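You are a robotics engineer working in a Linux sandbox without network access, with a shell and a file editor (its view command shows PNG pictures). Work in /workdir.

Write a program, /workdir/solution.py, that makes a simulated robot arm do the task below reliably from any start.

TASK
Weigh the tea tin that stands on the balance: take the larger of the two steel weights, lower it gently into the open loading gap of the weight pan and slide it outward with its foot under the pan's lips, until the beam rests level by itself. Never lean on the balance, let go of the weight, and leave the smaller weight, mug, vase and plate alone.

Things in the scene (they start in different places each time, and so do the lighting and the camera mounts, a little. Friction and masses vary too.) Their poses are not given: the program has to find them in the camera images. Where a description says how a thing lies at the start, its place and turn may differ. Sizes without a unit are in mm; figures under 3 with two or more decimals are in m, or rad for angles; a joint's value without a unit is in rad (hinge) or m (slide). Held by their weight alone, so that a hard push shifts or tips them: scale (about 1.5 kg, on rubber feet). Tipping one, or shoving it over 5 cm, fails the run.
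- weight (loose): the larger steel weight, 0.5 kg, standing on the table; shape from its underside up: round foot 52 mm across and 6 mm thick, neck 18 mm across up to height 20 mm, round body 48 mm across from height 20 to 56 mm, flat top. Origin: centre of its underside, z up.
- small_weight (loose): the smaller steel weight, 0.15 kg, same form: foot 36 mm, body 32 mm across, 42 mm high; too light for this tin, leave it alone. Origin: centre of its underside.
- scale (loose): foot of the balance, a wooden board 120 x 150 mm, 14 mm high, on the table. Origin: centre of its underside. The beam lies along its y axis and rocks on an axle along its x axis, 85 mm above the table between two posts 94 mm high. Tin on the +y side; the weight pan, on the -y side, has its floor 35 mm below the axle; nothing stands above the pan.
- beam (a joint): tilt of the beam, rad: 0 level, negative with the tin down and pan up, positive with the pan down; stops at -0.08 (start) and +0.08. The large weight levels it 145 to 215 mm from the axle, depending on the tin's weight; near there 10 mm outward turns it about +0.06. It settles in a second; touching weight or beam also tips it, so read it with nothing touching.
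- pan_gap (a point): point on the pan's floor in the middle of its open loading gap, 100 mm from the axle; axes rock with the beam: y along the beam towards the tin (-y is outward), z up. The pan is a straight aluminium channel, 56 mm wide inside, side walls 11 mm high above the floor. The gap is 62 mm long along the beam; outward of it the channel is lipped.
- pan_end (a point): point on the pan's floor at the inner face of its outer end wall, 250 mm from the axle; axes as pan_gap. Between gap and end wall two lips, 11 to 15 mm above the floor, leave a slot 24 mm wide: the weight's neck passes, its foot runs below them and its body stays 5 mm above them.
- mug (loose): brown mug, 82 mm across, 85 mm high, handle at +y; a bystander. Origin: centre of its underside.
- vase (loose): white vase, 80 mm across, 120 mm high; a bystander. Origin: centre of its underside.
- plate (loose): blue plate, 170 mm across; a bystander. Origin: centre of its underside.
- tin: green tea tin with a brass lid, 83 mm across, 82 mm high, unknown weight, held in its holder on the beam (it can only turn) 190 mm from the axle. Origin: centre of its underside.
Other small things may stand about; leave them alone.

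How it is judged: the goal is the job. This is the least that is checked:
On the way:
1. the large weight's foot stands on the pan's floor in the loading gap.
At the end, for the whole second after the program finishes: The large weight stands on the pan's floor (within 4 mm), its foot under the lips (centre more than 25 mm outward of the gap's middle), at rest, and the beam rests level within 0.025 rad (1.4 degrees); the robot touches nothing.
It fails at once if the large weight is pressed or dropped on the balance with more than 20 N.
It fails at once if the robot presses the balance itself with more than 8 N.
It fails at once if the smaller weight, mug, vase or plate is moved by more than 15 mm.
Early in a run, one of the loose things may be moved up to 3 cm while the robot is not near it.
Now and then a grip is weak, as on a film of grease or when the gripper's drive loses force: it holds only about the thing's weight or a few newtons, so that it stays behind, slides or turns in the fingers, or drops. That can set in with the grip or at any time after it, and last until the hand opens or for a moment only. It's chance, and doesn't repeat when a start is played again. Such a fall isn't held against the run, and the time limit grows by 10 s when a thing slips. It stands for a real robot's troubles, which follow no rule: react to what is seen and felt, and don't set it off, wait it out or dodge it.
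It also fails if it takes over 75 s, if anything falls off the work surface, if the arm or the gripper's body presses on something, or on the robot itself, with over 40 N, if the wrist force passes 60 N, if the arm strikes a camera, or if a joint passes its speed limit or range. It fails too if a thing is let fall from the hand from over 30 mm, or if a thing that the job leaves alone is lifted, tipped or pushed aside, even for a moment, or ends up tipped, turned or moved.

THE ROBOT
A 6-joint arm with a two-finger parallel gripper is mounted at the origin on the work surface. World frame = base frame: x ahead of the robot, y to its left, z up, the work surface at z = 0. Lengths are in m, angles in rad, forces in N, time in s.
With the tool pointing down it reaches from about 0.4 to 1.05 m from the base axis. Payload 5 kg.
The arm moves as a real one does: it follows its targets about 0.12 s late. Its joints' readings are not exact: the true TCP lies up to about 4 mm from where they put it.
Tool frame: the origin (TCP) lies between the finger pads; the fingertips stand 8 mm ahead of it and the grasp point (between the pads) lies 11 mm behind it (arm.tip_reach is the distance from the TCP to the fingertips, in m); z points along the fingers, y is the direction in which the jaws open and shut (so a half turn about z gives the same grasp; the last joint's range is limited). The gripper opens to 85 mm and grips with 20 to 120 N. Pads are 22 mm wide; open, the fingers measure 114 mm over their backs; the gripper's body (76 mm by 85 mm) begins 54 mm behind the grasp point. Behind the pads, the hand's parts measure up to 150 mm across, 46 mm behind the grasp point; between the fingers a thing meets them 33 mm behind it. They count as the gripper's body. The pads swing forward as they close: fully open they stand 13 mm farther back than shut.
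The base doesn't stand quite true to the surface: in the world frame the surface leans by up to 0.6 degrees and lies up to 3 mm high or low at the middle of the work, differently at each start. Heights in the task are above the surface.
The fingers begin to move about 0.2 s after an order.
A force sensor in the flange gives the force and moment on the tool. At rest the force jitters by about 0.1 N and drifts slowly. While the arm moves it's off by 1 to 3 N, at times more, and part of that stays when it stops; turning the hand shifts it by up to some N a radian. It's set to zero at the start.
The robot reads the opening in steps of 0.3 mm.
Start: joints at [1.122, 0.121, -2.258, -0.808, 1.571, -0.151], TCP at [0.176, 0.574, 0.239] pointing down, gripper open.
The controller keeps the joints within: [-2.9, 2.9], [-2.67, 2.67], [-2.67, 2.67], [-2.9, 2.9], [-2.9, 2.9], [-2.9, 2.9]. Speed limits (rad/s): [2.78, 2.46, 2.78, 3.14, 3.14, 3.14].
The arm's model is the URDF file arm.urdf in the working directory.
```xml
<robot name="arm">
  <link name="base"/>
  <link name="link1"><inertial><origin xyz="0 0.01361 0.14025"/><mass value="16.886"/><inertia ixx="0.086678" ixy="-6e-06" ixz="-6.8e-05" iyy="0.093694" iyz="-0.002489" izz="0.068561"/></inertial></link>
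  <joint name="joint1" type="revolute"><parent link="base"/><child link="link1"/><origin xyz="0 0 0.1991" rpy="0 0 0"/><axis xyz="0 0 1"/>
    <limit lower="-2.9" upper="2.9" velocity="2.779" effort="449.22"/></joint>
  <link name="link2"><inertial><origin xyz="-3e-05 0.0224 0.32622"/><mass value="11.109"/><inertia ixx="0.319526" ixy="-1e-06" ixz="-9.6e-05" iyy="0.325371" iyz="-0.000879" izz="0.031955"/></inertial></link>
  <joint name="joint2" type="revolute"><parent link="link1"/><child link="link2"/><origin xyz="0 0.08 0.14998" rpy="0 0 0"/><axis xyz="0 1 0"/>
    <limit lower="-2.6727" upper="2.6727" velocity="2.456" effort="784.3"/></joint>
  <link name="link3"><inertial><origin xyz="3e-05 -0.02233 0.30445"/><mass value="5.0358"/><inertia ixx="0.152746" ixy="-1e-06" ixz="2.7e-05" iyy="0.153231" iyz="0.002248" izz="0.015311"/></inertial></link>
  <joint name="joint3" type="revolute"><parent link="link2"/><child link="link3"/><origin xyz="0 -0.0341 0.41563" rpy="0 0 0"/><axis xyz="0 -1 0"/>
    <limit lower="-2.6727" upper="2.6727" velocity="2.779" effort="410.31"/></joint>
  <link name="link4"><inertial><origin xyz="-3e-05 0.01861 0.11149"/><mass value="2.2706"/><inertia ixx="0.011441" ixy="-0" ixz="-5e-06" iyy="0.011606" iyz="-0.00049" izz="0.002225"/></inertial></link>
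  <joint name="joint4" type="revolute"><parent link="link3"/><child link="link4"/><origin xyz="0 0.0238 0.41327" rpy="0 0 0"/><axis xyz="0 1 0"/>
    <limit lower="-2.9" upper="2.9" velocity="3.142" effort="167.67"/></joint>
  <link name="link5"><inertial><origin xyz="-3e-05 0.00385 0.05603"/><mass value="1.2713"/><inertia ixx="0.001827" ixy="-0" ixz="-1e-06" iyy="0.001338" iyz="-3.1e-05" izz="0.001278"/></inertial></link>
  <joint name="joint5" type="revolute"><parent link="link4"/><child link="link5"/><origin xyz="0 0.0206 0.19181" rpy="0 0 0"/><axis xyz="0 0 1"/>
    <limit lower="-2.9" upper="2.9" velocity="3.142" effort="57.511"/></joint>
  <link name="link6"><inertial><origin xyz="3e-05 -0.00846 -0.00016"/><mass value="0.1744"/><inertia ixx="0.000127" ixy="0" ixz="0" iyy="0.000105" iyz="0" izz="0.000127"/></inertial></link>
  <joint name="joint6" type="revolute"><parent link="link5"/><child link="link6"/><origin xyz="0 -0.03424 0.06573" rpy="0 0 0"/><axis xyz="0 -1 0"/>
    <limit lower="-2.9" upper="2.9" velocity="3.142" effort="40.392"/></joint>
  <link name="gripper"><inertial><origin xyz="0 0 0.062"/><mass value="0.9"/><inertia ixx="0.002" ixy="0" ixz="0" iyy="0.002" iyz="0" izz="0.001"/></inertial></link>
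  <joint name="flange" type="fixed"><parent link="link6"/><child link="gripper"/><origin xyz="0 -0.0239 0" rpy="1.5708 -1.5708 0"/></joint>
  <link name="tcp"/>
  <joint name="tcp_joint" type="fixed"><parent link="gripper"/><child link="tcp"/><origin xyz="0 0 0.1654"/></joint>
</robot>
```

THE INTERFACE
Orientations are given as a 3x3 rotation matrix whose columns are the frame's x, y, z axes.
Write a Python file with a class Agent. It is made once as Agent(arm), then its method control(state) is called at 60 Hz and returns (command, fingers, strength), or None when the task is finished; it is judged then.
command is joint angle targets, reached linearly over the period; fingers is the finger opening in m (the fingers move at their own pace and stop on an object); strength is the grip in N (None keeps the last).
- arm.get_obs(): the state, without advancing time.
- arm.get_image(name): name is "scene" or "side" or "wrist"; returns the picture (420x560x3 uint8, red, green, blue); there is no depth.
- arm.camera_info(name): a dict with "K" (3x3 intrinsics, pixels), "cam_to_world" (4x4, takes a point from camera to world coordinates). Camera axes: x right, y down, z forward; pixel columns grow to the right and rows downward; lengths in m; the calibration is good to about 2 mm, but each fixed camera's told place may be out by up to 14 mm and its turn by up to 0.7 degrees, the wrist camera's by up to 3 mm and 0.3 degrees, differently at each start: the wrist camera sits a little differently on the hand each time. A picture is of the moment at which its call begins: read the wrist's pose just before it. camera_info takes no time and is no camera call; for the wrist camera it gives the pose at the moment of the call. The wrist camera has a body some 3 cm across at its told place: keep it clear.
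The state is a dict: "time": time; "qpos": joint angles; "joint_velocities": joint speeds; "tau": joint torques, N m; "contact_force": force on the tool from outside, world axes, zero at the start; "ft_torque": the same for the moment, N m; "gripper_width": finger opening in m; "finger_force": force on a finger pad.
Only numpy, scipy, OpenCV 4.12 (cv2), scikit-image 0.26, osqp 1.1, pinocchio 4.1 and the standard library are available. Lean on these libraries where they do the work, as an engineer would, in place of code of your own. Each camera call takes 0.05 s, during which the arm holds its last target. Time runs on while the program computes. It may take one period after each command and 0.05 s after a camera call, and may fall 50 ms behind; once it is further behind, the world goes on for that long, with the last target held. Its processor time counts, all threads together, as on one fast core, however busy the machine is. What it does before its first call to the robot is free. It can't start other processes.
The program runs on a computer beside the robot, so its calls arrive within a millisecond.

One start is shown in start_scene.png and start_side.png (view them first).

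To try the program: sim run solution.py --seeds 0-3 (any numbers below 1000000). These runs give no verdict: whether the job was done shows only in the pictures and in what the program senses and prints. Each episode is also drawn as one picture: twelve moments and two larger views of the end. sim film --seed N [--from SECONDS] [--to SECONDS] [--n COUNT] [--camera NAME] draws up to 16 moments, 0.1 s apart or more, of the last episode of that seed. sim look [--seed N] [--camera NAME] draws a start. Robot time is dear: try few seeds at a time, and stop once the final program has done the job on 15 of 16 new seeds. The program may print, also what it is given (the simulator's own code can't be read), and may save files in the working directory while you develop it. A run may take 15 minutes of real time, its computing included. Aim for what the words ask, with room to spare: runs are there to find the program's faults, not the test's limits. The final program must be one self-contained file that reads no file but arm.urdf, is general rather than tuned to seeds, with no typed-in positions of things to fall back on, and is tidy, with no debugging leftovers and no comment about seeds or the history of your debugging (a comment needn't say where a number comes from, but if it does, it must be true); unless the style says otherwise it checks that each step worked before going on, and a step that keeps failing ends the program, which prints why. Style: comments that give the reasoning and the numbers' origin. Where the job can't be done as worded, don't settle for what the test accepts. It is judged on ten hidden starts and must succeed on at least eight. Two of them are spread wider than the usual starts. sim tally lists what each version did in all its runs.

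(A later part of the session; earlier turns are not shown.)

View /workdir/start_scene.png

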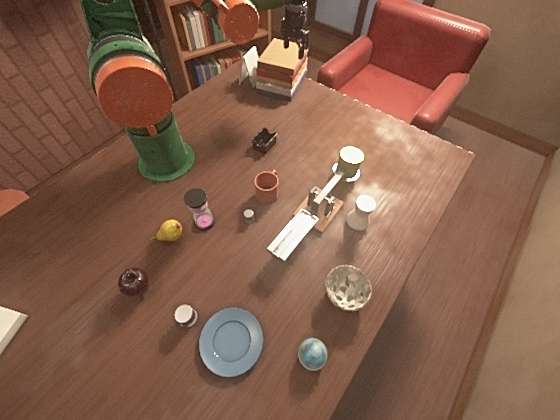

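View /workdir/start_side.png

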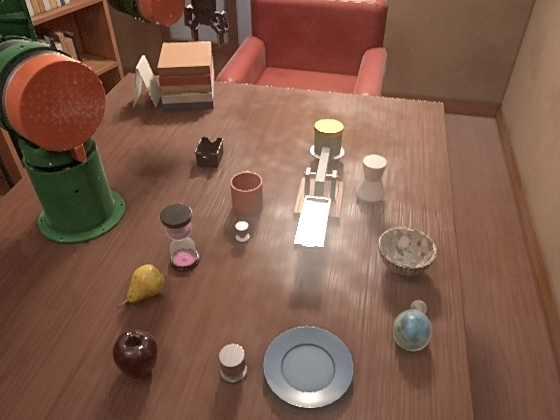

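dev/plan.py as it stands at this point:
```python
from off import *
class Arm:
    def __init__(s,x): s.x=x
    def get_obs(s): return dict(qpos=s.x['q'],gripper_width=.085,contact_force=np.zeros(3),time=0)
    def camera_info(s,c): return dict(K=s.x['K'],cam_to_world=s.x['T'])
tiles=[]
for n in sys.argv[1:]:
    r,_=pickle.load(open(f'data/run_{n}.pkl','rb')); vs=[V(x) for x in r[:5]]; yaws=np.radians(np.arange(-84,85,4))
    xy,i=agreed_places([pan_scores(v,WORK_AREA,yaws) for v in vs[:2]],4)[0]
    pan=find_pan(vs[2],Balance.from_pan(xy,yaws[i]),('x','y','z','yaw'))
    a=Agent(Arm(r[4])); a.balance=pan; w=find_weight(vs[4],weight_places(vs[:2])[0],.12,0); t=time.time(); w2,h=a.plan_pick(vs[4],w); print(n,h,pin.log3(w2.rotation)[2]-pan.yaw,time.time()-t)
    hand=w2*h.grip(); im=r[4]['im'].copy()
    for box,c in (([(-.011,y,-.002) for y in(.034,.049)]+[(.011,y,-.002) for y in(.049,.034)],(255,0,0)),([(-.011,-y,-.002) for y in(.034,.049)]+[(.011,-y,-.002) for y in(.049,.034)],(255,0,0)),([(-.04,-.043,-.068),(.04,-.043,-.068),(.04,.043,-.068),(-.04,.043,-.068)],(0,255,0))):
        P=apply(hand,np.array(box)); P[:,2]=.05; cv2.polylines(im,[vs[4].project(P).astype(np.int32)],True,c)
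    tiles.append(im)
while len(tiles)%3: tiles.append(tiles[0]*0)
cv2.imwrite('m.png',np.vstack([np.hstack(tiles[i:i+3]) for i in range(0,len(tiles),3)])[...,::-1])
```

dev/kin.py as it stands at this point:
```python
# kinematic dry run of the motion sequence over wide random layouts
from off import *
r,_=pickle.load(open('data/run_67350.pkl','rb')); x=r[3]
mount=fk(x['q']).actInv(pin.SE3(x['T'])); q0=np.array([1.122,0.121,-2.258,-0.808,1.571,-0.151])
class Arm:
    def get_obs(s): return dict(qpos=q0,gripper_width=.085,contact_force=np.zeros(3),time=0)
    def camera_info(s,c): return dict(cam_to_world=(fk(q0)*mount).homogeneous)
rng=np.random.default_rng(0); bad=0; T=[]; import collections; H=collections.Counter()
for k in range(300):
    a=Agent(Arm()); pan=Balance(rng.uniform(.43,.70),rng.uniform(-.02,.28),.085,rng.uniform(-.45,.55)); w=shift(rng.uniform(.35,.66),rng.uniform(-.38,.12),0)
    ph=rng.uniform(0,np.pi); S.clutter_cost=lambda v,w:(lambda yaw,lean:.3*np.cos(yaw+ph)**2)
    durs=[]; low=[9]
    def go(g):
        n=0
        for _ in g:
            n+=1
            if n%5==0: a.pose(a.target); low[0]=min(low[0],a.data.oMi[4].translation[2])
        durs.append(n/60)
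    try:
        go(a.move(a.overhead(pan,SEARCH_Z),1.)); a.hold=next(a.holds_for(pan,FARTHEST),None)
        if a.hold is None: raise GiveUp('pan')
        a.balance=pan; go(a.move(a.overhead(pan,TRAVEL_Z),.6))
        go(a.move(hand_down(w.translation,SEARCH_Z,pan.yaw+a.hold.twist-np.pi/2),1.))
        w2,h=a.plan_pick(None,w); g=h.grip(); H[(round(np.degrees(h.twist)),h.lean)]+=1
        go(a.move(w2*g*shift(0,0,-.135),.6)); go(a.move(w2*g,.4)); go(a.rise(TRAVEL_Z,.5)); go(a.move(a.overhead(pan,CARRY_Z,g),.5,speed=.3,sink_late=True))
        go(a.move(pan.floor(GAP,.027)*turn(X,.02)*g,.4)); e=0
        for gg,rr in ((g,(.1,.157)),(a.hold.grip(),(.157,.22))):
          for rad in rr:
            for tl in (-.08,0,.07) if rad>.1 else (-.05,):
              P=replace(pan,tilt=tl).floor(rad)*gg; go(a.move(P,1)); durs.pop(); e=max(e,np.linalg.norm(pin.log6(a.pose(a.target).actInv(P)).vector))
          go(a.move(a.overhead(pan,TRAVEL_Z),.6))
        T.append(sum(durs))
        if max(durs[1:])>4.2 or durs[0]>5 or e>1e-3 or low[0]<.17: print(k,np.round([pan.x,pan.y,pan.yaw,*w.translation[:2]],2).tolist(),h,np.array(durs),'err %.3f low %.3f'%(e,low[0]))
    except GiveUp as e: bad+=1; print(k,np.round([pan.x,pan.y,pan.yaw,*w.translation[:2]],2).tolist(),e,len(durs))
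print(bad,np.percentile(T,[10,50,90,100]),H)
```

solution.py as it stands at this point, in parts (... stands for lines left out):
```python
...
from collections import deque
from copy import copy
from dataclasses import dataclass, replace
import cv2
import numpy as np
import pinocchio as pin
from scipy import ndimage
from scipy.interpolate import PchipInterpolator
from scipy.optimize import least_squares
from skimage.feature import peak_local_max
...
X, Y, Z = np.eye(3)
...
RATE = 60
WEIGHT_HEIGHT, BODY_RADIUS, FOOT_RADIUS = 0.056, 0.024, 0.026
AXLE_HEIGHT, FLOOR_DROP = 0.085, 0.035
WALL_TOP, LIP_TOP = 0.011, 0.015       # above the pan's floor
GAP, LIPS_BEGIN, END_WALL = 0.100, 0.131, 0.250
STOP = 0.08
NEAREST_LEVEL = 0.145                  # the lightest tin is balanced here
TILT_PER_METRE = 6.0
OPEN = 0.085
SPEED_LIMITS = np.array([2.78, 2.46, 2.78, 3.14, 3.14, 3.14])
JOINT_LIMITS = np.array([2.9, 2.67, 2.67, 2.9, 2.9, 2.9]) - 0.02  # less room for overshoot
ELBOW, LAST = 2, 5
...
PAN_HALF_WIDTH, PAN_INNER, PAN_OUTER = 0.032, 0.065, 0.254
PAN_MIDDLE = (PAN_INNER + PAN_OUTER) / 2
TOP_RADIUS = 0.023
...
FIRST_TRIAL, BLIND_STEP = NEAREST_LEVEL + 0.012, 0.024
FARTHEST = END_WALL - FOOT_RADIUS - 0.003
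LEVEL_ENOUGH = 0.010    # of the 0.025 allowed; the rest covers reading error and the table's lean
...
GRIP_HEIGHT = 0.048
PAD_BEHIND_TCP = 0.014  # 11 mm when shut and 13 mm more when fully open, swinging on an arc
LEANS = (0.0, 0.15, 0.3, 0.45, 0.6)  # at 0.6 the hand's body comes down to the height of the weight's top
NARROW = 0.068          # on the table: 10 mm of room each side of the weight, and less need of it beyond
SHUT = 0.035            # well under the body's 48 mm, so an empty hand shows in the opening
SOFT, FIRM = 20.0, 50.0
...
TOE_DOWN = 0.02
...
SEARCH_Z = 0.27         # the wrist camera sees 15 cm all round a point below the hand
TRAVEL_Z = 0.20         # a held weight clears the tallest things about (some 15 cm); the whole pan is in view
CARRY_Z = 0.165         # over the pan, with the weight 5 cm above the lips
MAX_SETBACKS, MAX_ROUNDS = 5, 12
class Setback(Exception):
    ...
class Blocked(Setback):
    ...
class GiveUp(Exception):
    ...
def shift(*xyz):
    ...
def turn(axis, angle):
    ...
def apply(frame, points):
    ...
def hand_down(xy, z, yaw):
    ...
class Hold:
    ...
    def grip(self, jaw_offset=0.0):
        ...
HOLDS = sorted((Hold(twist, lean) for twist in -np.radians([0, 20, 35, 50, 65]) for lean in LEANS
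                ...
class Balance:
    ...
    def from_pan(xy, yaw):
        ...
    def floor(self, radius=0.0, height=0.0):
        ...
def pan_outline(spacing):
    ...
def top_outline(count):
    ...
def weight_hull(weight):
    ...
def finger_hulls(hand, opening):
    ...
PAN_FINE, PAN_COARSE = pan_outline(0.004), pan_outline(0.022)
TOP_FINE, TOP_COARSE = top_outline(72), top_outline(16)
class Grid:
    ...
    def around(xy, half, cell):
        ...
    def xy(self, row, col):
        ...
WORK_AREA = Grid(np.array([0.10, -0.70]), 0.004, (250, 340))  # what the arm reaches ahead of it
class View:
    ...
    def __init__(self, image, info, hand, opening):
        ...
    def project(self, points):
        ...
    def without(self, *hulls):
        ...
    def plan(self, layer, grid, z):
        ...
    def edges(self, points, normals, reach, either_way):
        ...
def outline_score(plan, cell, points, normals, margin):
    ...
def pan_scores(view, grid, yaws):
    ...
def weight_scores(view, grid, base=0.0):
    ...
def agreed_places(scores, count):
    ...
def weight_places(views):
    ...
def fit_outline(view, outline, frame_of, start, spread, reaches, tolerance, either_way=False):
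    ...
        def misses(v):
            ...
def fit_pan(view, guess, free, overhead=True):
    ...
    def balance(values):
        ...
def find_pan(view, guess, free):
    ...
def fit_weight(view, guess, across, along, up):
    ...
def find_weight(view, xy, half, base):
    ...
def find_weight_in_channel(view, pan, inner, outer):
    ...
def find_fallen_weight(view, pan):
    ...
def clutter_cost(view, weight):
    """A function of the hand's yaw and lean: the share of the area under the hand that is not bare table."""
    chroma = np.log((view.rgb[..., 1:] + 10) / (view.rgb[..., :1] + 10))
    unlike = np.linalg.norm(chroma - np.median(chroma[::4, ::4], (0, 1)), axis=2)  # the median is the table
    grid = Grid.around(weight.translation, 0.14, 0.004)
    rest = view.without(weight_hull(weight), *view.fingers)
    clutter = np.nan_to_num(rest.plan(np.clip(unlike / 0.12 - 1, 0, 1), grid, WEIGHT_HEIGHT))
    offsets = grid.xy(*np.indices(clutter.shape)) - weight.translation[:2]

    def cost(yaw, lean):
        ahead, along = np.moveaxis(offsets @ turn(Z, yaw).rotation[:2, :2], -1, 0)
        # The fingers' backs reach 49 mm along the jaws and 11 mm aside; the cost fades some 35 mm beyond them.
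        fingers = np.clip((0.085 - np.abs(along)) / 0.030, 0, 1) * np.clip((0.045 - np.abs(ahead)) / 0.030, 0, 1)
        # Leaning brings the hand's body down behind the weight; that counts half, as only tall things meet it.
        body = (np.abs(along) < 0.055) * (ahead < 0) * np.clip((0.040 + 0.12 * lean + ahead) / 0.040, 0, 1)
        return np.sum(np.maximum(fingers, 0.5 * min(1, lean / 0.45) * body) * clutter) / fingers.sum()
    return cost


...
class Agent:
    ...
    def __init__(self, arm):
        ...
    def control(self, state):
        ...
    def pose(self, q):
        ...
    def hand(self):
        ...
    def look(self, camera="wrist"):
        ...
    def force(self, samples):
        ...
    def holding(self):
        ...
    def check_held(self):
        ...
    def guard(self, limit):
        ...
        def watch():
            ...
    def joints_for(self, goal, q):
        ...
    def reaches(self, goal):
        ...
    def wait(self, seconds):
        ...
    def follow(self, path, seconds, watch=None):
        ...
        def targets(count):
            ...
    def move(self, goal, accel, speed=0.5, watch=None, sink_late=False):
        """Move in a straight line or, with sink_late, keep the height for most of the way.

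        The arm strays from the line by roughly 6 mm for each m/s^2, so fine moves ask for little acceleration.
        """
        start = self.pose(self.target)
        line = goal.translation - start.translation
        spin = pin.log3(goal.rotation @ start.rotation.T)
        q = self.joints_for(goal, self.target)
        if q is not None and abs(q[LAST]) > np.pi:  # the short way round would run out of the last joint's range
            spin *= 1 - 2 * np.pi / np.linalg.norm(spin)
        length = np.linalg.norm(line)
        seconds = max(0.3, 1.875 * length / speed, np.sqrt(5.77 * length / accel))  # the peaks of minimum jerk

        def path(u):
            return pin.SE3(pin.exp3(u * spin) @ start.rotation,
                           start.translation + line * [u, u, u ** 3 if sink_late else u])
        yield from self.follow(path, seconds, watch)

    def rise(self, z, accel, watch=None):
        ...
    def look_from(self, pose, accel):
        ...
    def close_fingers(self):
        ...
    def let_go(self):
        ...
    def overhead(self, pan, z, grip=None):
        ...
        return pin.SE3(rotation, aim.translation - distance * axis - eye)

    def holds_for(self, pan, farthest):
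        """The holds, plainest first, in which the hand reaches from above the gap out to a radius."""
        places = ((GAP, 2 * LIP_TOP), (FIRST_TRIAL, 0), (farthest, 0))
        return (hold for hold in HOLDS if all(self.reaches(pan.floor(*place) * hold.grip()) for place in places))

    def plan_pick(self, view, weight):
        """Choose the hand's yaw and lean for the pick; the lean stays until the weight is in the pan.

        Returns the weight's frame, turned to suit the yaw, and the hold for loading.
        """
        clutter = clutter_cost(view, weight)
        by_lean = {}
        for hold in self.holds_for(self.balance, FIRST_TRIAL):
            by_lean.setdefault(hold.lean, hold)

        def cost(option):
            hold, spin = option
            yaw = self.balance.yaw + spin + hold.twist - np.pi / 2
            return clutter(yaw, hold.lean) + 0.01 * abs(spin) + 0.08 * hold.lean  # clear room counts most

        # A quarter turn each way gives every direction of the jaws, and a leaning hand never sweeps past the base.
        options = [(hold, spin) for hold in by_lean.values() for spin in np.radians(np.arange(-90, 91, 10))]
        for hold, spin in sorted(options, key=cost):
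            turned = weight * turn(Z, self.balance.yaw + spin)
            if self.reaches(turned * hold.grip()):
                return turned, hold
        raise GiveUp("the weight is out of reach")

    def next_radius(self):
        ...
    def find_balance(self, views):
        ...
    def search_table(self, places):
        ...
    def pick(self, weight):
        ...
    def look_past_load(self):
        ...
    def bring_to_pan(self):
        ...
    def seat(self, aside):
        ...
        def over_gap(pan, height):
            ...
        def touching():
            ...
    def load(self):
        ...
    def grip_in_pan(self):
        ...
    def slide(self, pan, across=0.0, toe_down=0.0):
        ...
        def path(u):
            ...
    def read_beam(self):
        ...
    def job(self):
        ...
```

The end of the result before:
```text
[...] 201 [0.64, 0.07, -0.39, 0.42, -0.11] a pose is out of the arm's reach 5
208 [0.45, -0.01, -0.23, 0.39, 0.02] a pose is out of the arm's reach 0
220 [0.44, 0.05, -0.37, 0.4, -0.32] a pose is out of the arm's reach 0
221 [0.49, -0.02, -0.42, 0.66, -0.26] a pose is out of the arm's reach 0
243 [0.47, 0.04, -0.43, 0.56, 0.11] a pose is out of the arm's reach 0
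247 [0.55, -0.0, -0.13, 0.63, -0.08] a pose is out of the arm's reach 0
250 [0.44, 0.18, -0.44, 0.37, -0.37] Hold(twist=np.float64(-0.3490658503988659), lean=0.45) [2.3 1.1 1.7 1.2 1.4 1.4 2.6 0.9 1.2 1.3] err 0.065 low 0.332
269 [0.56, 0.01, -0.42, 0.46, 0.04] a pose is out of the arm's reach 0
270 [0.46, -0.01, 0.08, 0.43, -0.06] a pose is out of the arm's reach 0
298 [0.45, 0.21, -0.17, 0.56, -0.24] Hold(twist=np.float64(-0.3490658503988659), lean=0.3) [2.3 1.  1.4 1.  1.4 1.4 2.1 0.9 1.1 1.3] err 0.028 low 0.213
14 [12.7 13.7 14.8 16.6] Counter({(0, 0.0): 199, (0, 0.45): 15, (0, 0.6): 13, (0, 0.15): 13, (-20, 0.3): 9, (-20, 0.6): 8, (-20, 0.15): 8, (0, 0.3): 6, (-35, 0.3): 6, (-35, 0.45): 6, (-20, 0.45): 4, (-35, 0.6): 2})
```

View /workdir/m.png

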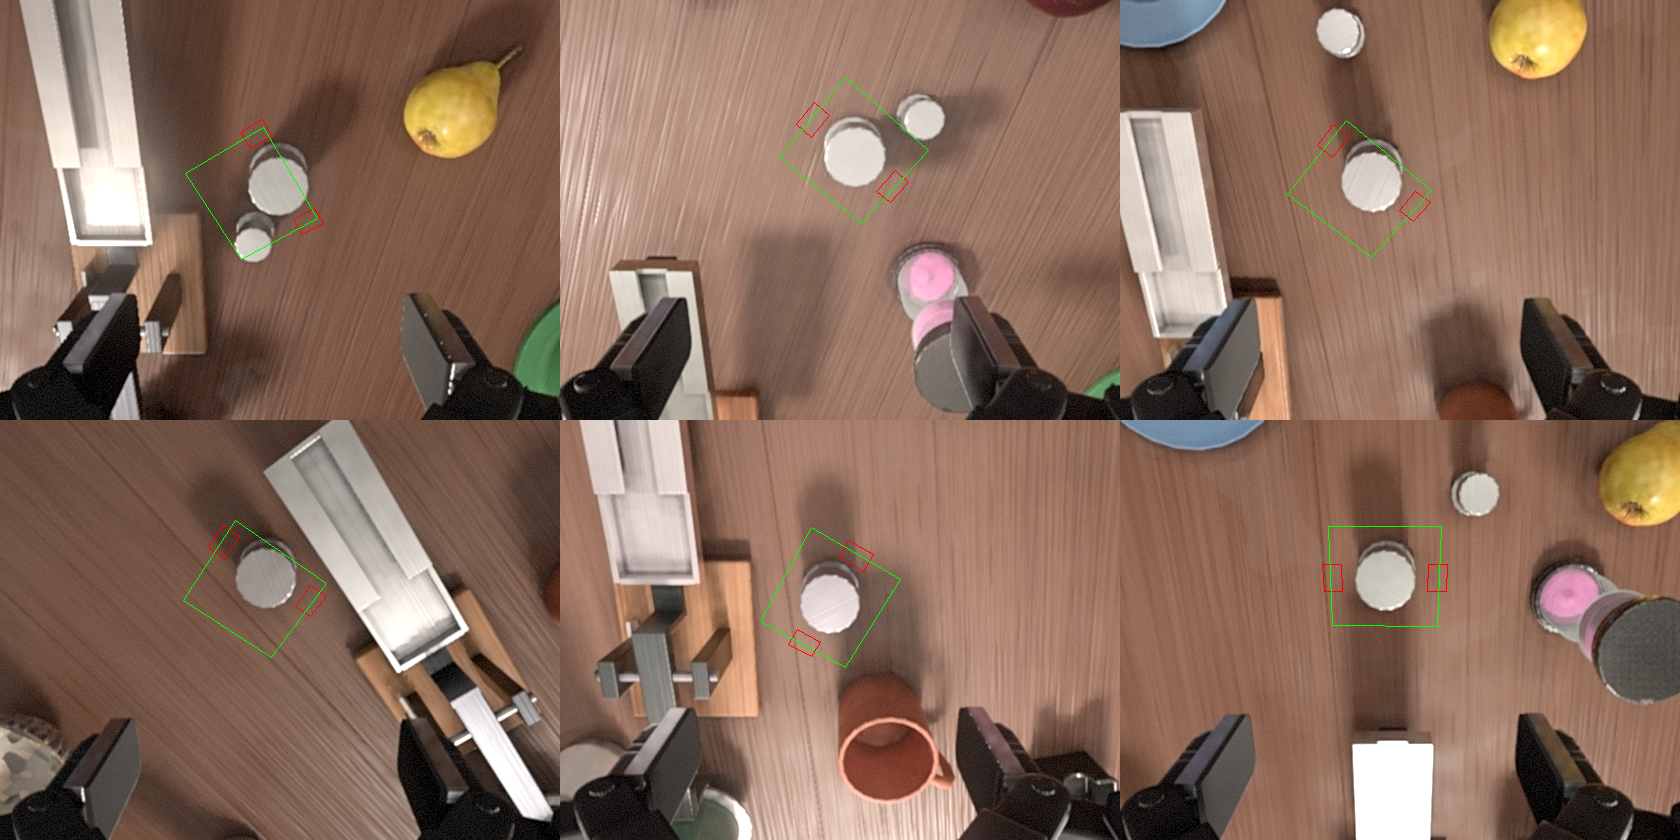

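```bash
cd /workdir; cat dev/ed.py - > dev/edit5.py <<'E'
between('''        """Move in a straight line or''','    def rise','''        """Move evenly in bearing, distance from the base and height; sink_late keeps the height for most of the way.

        Short moves are thus straight and long ones swing round the base, out of the elbow's tight zone.
        The arm strays from its path in step with the acceleration, so fine moves ask for little.
        """
        start = self.pose(self.target)
        spin = pin.log3(goal.rotation @ start.rotation.T)
        q = self.joints_for(goal, self.target)
        if q is not None and abs(q[LAST]) > np.pi:  # the short way round would run out of the last joint's range
            spin *= 1 - 2 * np.pi / np.linalg.norm(spin)
        first, last = (np.array([np.arctan2(y, x), np.hypot(x, y), z]) for x, y, z in (start.translation, goal.translation))

        def path(u):
            bearing, distance, z = first + (last - first) * [u, u, u ** 3 if sink_late else u]
            return pin.SE3(pin.exp3(u * spin) @ start.rotation, turn(Z, bearing).act(distance * X + z * Z))

        length = np.linalg.norm(goal.translation - start.translation)
        seconds = max(0.3, 1.875 * length / speed, np.sqrt(5.77 * length / accel))  # the peaks of minimum jerk
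        yield from self.follow(path, seconds, watch)

''')
between('        places = ((GAP, 2','    def plan_pick','''        frames = [replace(pan, tilt=-STOP).floor(GAP, 2 * LIP_TOP)]
        frames += [replace(pan, tilt=tilt).floor(radius) for tilt in (-STOP, STOP) for radius in (FIRST_TRIAL, farthest)]
        return (hold for hold in HOLDS if all(self.reaches(frame * hold.grip()) for frame in frames))

''')
between('''        # Leaning brings''','    return cost','''        # Only tall things meet the knuckles (75 mm along the jaws), or the hand's body where leaning brings
        # it down behind the weight, so these count less.
        knuckles = np.clip((0.115 - np.abs(along)) / 0.030, 0, 1) * (np.abs(ahead) < 0.030)
        body = (np.abs(along) < 0.055) * (ahead < 0) * np.clip((0.040 + 0.12 * lean + ahead) / 0.040, 0, 1)
        under = np.max([fingers, 0.3 * knuckles, 0.5 * min(1, lean / 0.45) * body], axis=0)
        return np.sum(under * clutter) / fingers.sum()
''')
rep('weight.translation, 0.14, 0.004)','weight.translation, 0.13, 0.005)')
save()
E
python3 dev/edit5.py; python3 dev/plan.py 67350 7e453 f8b06 6bdf0 702c8 6dd48; sed -i 's/e,len(durs))/e,len(durs),np.round(a.target,2).tolist())/; s/range(300)/range(500)/' dev/kin.py; python3 dev/kin.py
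```

```text
67350 Hold(twist=np.float64(-0.3490658503988659), lean=0.45) -0.6981317007977318 0.2086632251739502
7e453 Hold(twist=np.float64(-0.0), lean=0.0) -0.5235987755982988 0.16571974754333496
f8b06 Hold(twist=np.float64(-0.0), lean=0.3) -0.6981317007977317 0.20583057403564453
6bdf0 Hold(twist=np.float64(-0.3490658503988659), lean=0.3) -0.8726646259971649 0.12388944625854492
702c8 Hold(twist=np.float64(-0.0), lean=0.0) 1.0471975511965976 0.14922070503234863
6dd48 Hold(twist=np.float64(-0.0), lean=0.0) 0.0 0.12110519409179688
25 [0.43, 0.09, -0.37, 0.55, -0.24] pan 1 [-0.5, -0.66, -2.65, -0.36, 1.56, 1.44]
44 [0.53, 0.11, 0.09, 0.38, -0.18] a pose is out of the arm's reach 5 [-0.37, 1.04, -2.62, -2.16, 0.97, 1.44]
67 [0.46, -0.02, -0.13, 0.66, -0.25] a pose is out of the arm's reach 0 [1.12, 0.12, -2.26, -0.81, 1.57, -0.15]
73 [0.49, 0.19, 0.25, 0.41, 0.11] a pose is out of the arm's reach 5 [0.32, 1.03, -2.62, -2.15, 0.97, 1.45]
87 [0.47, -0.02, -0.02, 0.59, -0.07] a pose is out of the arm's reach 0 [1.12, 0.12, -2.26, -0.81, 1.57, -0.15]
94 [0.46, 0.0, 0.08, 0.4, 0.02] a pose is out of the arm's reach 0 [1.12, 0.12, -2.26, -0.81, 1.57, -0.15]
101 [0.46, 0.18, -0.44, 0.41, -0.17] pan 1 [-0.24, -0.65, -2.65, -0.37, 1.56, 1.77]
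171 [0.47, 0.01, 0.07, 0.53, -0.12] a pose is out of the arm's reach 0 [1.12, 0.12, -2.26, -0.81, 1.57, -0.15]
201 [0.64, 0.07, -0.39, 0.42, -0.11] a pose is out of the arm's reach 5 [-0.25, 0.97, -2.62, -2.13, 1.13, 1.34]
208 [0.45, -0.01, -0.23, 0.39, 0.02] a pose is out of the arm's reach 0 [1.12, 0.12, -2.26, -0.81, 1.57, -0.15]
220 [0.44, 0.05, -0.37, 0.4, -0.32] a pose is out of the arm's reach 0 [1.12, 0.12, -2.26, -0.81, 1.57, -0.15]
221 [0.49, -0.02, -0.42, 0.66, -0.26] a pose is out of the arm's reach 0 [1.12, 0.12, -2.26, -0.81, 1.57, -0.15]
243 [0.47, 0.04, -0.43, 0.56, 0.11] a pose is out of the arm's reach 0 [1.12, 0.12, -2.26, -0.81, 1.57, -0.15]
247 [0.55, -0.0, -0.13, 0.63, -0.08] a pose is out of the arm's reach 0 [1.12, 0.12, -2.26, -0.81, 1.57, -0.15]
250 [0.44, 0.18, -0.44, 0.37, -0.37] pan 1 [-0.26, -0.72, -2.65, -0.27, 1.55, 1.75]
269 [0.56, 0.01, -0.42, 0.46, 0.04] a pose is out of the arm's reach 0 [1.12, 0.12, -2.26, -0.81, 1.57, -0.15]
270 [0.46, -0.01, 0.08, 0.43, -0.06] a pose is out of the arm's reach 0 [1.12, 0.12, -2.26, -0.81, 1.57, -0.15]
300 [0.45, 0.15, -0.43, 0.48, -0.17] pan 1 [-0.34, -0.69, -2.65, -0.31, 1.55, 1.67]
301 [0.45, 0.16, -0.45, 0.58, -0.2] pan 1 [-0.31, -0.68, -2.65, -0.32, 1.55, 1.71]
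319 [0.55, -0.01, -0.23, 0.57, -0.32] a pose is out of the arm's reach 0 [1.12, 0.12, -2.26, -0.81, 1.57, -0.15]
324 [0.55, -0.02, -0.39, 0.56, -0.03] a pose is out of the arm's reach 0 [1.12, 0.12, -2.26, -0.81, 1.57, -0.15]
335 [0.51, 0.0, 0.06, 0.46, -0.3] a pose is out of the arm's reach 0 [1.12, 0.12, -2.26, -0.81, 1.57, -0.15]
347 [0.43, 0.27, -0.44, 0.51, -0.16] pan 1 [0.0, -0.71, -2.65, -0.28, 1.55, 2.01]
375 [0.46, -0.01, 0.19, 0.41, -0.2] a pose is out of the arm's reach 0 [1.12, 0.12, -2.26, -0.81, 1.57, -0.15]
390 [0.54, 0.02, -0.37, 0.5, -0.31] a pose is out of the arm's reach 0 [1.12, 0.12, -2.26, -0.81, 1.57, -0.15]
394 [0.44, 0.11, 0.47, 0.38, -0.2] a pose is out of the arm's reach 5 [-0.42, 1.02, -2.62, -2.14, 0.97, 1.44]
415 [0.51, 0.01, -0.08, 0.62, -0.37] a pose is out of the arm's reach 0 [1.12, 0.12, -2.26, -0.81, 1.57, -0.15]
418 [0.45, -0.01, -0.36, 0.4, -0.0] a pose is out of the arm's reach 0 [1.12, 0.12, -2.26, -0.81, 1.57, -0.15]
421 [0.45, -0.01, 0.08, 0.42, -0.2] a pose is out of the arm's reach 0 [1.12, 0.12, -2.26, -0.81, 1.57, -0.15]
450 [0.45, 0.0, -0.2, 0.49, -0.12] a pose is out of the arm's reach 0 [1.12, 0.12, -2.26, -0.81, 1.57, -0.15]
460 [0.52, -0.02, -0.11, 0.61, -0.34] a pose is out of the arm's reach 0 [1.12, 0.12, -2.26, -0.81, 1.57, -0.15]
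476 [0.66, 0.21, 0.52, 0.44, -0.08] a pose is out of the arm's reach 5 [-0.27, 0.95, -2.62, -2.14, 1.3, 1.12]
479 [0.55, 0.04, 0.1, 0.42, -0.07] a pose is out of the arm's reach 5 [-0.1, 0.95, -2.63, -2.03, 0.97, 1.54]
492 [0.48, -0.01, 0.11, 0.59, -0.29] a pose is out of the arm's reach 0 [1.12, 0.12, -2.26, -0.81, 1.57, -0.15]
497 [0.53, 0.02, -0.3, 0.65, -0.35] a pose is out of the arm's reach 0 [1.12, 0.12, -2.26, -0.81, 1.57, -0.15]
35 [12.7 13.7 14.9 16.7] Counter({(0, 0.0): 316, (0, 0.6): 22, (0, 0.45): 21, (0, 0.15): 19, (-20, 0.3): 17, (-20, 0.6): 13, (-20, 0.15): 13, (-20, 0.45): 12, (0, 0.3): 10, (-35, 0.45): 10, (-35, 0.3): 9, (-35, 0.6): 7, (-50, 0.45): 2})
```

```bash
cd /workdir; cat dev/ed.py - > dev/edit6.py <<'E'
between('''        spin = pin.log3(goal.rotation @ start''','''
        def path(u):
            bearing''','''        first, last = (np.array([np.arctan2(y, x), np.hypot(x, y), z])
                       for x, y, z in (start.translation, goal.translation))
        spin = pin.log3(goal.rotation @ start.rotation.T)
        # The last joint makes up the difference between the swing and the spin; go the way round that it can follow.
        if abs(self.target[LAST] + last[0] - first[0] - spin[2]) > np.pi:
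            spin *= 1 - 2 * np.pi / np.linalg.norm(spin)
''')
rep('''            if self.reaches(turned * hold.grip()):''','''            if all(self.reaches(shift(0, 0, lift) * turned * hold.grip()) for lift in (0, 0.04, 0.08)):''')
save()
E
python3 dev/edit6.py; python3 dev/plan.py 67350 7e453 f8b06 6bdf0 702c8 6dd48;  python3 dev/kin.py
```

```text
67350 Hold(twist=np.float64(-0.3490658503988659), lean=0.45) -0.8726646259971647 0.1786973476409912
7e453 Hold(twist=np.float64(-0.0), lean=0.15) -0.8726646259971647 0.16538596153259277
f8b06 Hold(twist=np.float64(-0.0), lean=0.3) -0.8726646259971647 0.17916035652160645
6bdf0 Hold(twist=np.float64(-0.3490658503988659), lean=0.3) -0.8726646259971649 0.08023357391357422
702c8 Hold(twist=np.float64(-0.0), lean=0.15) -0.34906585039886584 0.12299776077270508
6dd48 Hold(twist=np.float64(-0.0), lean=0.0) 0.0 0.11803579330444336
25 [0.43, 0.09, -0.37, 0.55, -0.24] pan 1 [-0.5, -0.66, -2.65, -0.36, 1.56, 1.44]
101 [0.46, 0.18, -0.44, 0.41, -0.17] pan 1 [-0.24, -0.65, -2.65, -0.37, 1.56, 1.77]
250 [0.44, 0.18, -0.44, 0.37, -0.37] pan 1 [-0.26, -0.72, -2.65, -0.27, 1.55, 1.75]
300 [0.45, 0.15, -0.43, 0.48, -0.17] pan 1 [-0.34, -0.69, -2.65, -0.31, 1.55, 1.67]
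301 [0.45, 0.16, -0.45, 0.58, -0.2] pan 1 [-0.31, -0.68, -2.65, -0.32, 1.55, 1.71]
347 [0.43, 0.27, -0.44, 0.51, -0.16] pan 1 [0.0, -0.71, -2.65, -0.28, 1.55, 2.01]
6 [12.7 13.7 14.8 17.1] Counter({(0, 0.0): 295, (0, 0.15): 30, (0, 0.6): 28, (-20, 0.6): 23, (0, 0.45): 22, (-20, 0.3): 21, (-20, 0.45): 15, (-35, 0.45): 14, (-20, 0.15): 14, (0, 0.3): 13, (-35, 0.6): 9, (-35, 0.3): 7, (-50, 0.45): 3})
```

```bash
cd /workdir; cat > dev/fault.py <<'E'
_B=Agent
def _arm(name,delay,dur):
    f=getattr(_A,name)
    def g(s,*a,**k):
        if not hasattr(s,'t0'): s.t0=s.state['time']+delay; s.dur=dur
        return (yield from f(s,*a,**k))
    setattr(_A,name,g)
class Agent(_B):
    def control(s,st):
        r=super().control(st)
        if r and hasattr(s,'t0') and 0<st['time']-s.t0<s.dur: return r[0],0.0495,r[2]
        return r
E
t(){ (cat solution.py dev/tail.py dev/fault.py; echo "_arm('$1',$2,$3)") > dev/f.py; echo "== $*"; sim run dev/f.py --seeds $4 | cut -c1-170; }
t bring_to_pan 0.3 0.3 10; t seat 0.0 0.3 11; t seat 1.2 0.3 12; t slide 0.4 3 13
```

```text
== bring_to_pan 0.3 0.3 10
seed 10: ran (26.67 s, 0.33 s of it while the program computed)
  peaks (forces smoothed over 0.04 s; joint_speed as a share of its limit): {'wrist_N': 8.61, 'joint_speed': 0.55}
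  printed:
       5.2 find_balance (array([ 0.6311,  0.0162,  0.0843, -0.0776,  0.0046, -0.08  ]), 0, 0.0) [126, 126]
       8.0 search_table (array([0.5114, 0.0382, 0.0012]), 0.87, 0.0) [71, 72]
    Setback at 13.3 s: the weight is not between the fingers.
       15.6 read_beam [ 0.6311  0.0158  0.0843 -0.0782  0.0046 -0.0799] [125, 126]
    Giving up: the large weight was not found standing anywhere.
    data/run_214aa.pkl
seed 10 drawn, picture: /workdir/pics/film_19_10.png
1 run
== seat 0.0 0.3 11
seed 11: ran (38.24 s, 0.28 s of it while the program computed)
  peaks (forces smoothed over 0.04 s; joint_speed as a share of its limit): {'wrist_N': 7.9, 'joint_speed': 0.44}
  printed:
       4.9 find_balance (array([ 0.597 ,  0.0638,  0.0821, -0.1387,  0.0022, -0.08  ]), 0, 0.0) [124, 126]
       7.8 search_table (array([ 0.3879, -0.2751, -0.0004]), -0.7, 0.0) [72, 72]
       14.2 bring_to_pan (array([ 0.5968,  0.0638,  0.0821, -0.138 ,  0.0022, -0.08  ]), array([ 0.0003, -0.002 ,  0.0379])) [60, 60]
    Setback at 14.8 s: the weight is not between the fingers.
       17.2 read_beam [ 0.5968  0.064   0.0821 -0.1376  0.0022 -0.0798] [116, 126]
       22.0 bring_to_pan (array([ 0.5971,  0.064 ,  0.0821, -0.1379,  0.0022, -0.08  ]), array([ 0.0001, -0.0009,  0.0355])) [60, 60]
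       26.5 seat (array([ 0.5965,  0.0641,  0.0812, -0.1379,  0.0022, -0.05  ]), array([ 0.0002, -0.0015,  0.035 ])) [44, 44]
       30.9 read_beam [ 0.597   0.0638  0.0821 -0.1389  0.0022 -0.0305] [125, 126]
    Weight 158.8 mm from the axle, beam at -0.0305 rad.
       33.8 grip_in_pan (array([ 0.5971,  0.0637,  0.0813, -0.1389,  0.0022, -0.0305]), -0.001, 0.1576) [55, 72]
       36.9 read_beam [ 0.5972  0.0638  0.0821 -0.1393  0.0022  0.0006] [126, 126]
    Weight 163.8 mm from the axle, beam at +0.0006 rad.
    The beam rests level.
    data/run_00186.pkl
seed 11 drawn, picture: /workdir/pics/film_20_11.png
1 run
== seat 1.2 0.3 12
seed 12: ran (28.07 s, 0.18 s of it while the program computed)
  peaks (forces smoothed over 0.04 s; joint_speed as a share of its limit): {'wrist_N': 1.26, 'joint_speed': 0.47}
  printed:
       4.0 find_balance (array([ 0.4971,  0.2735,  0.087 , -0.0659, -0.0158, -0.08  ]), 0, 0.0) [124, 126]
    Giving up: the large weight was not found standing anywhere.
    data/run_3c547.pkl
seed 12 drawn, picture: /workdir/pics/film_21_12.png
1 run
== slide 0.4 3 13
seed 13: ran (27.82 s, 0.3 s of it while the program computed)
  peaks (forces smoothed over 0.04 s; joint_speed as a share of its limit): {'wrist_N': 10.91, 'joint_speed': 0.56}
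  printed:
       5.1 find_balance (array([ 0.626 ,  0.0326,  0.0855, -0.0243,  0.0046, -0.08  ]), 0, 0.0) [126, 126]
       8.0 search_table (array([0.4474, 0.025 , 0.0015]), -0.87, 0.15) [69, 72]
       14.2 bring_to_pan (array([ 0.6255,  0.0328,  0.0855, -0.0235,  0.0046, -0.08  ]), array([ 0.0009, -0.0035,  0.0364])) [65, 65]
       18.6 seat (array([ 0.625 ,  0.0328,  0.0856, -0.0235,  0.0046, -0.05  ]), array([ 0.0008, -0.0038,  0.0341])) [46, 46]
    Giving up: the beam cannot be read, or does not come to rest.
    data/run_20261.pkl
seed 13 drawn, picture: /workdir/pics/film_22_13.png
1 run
```

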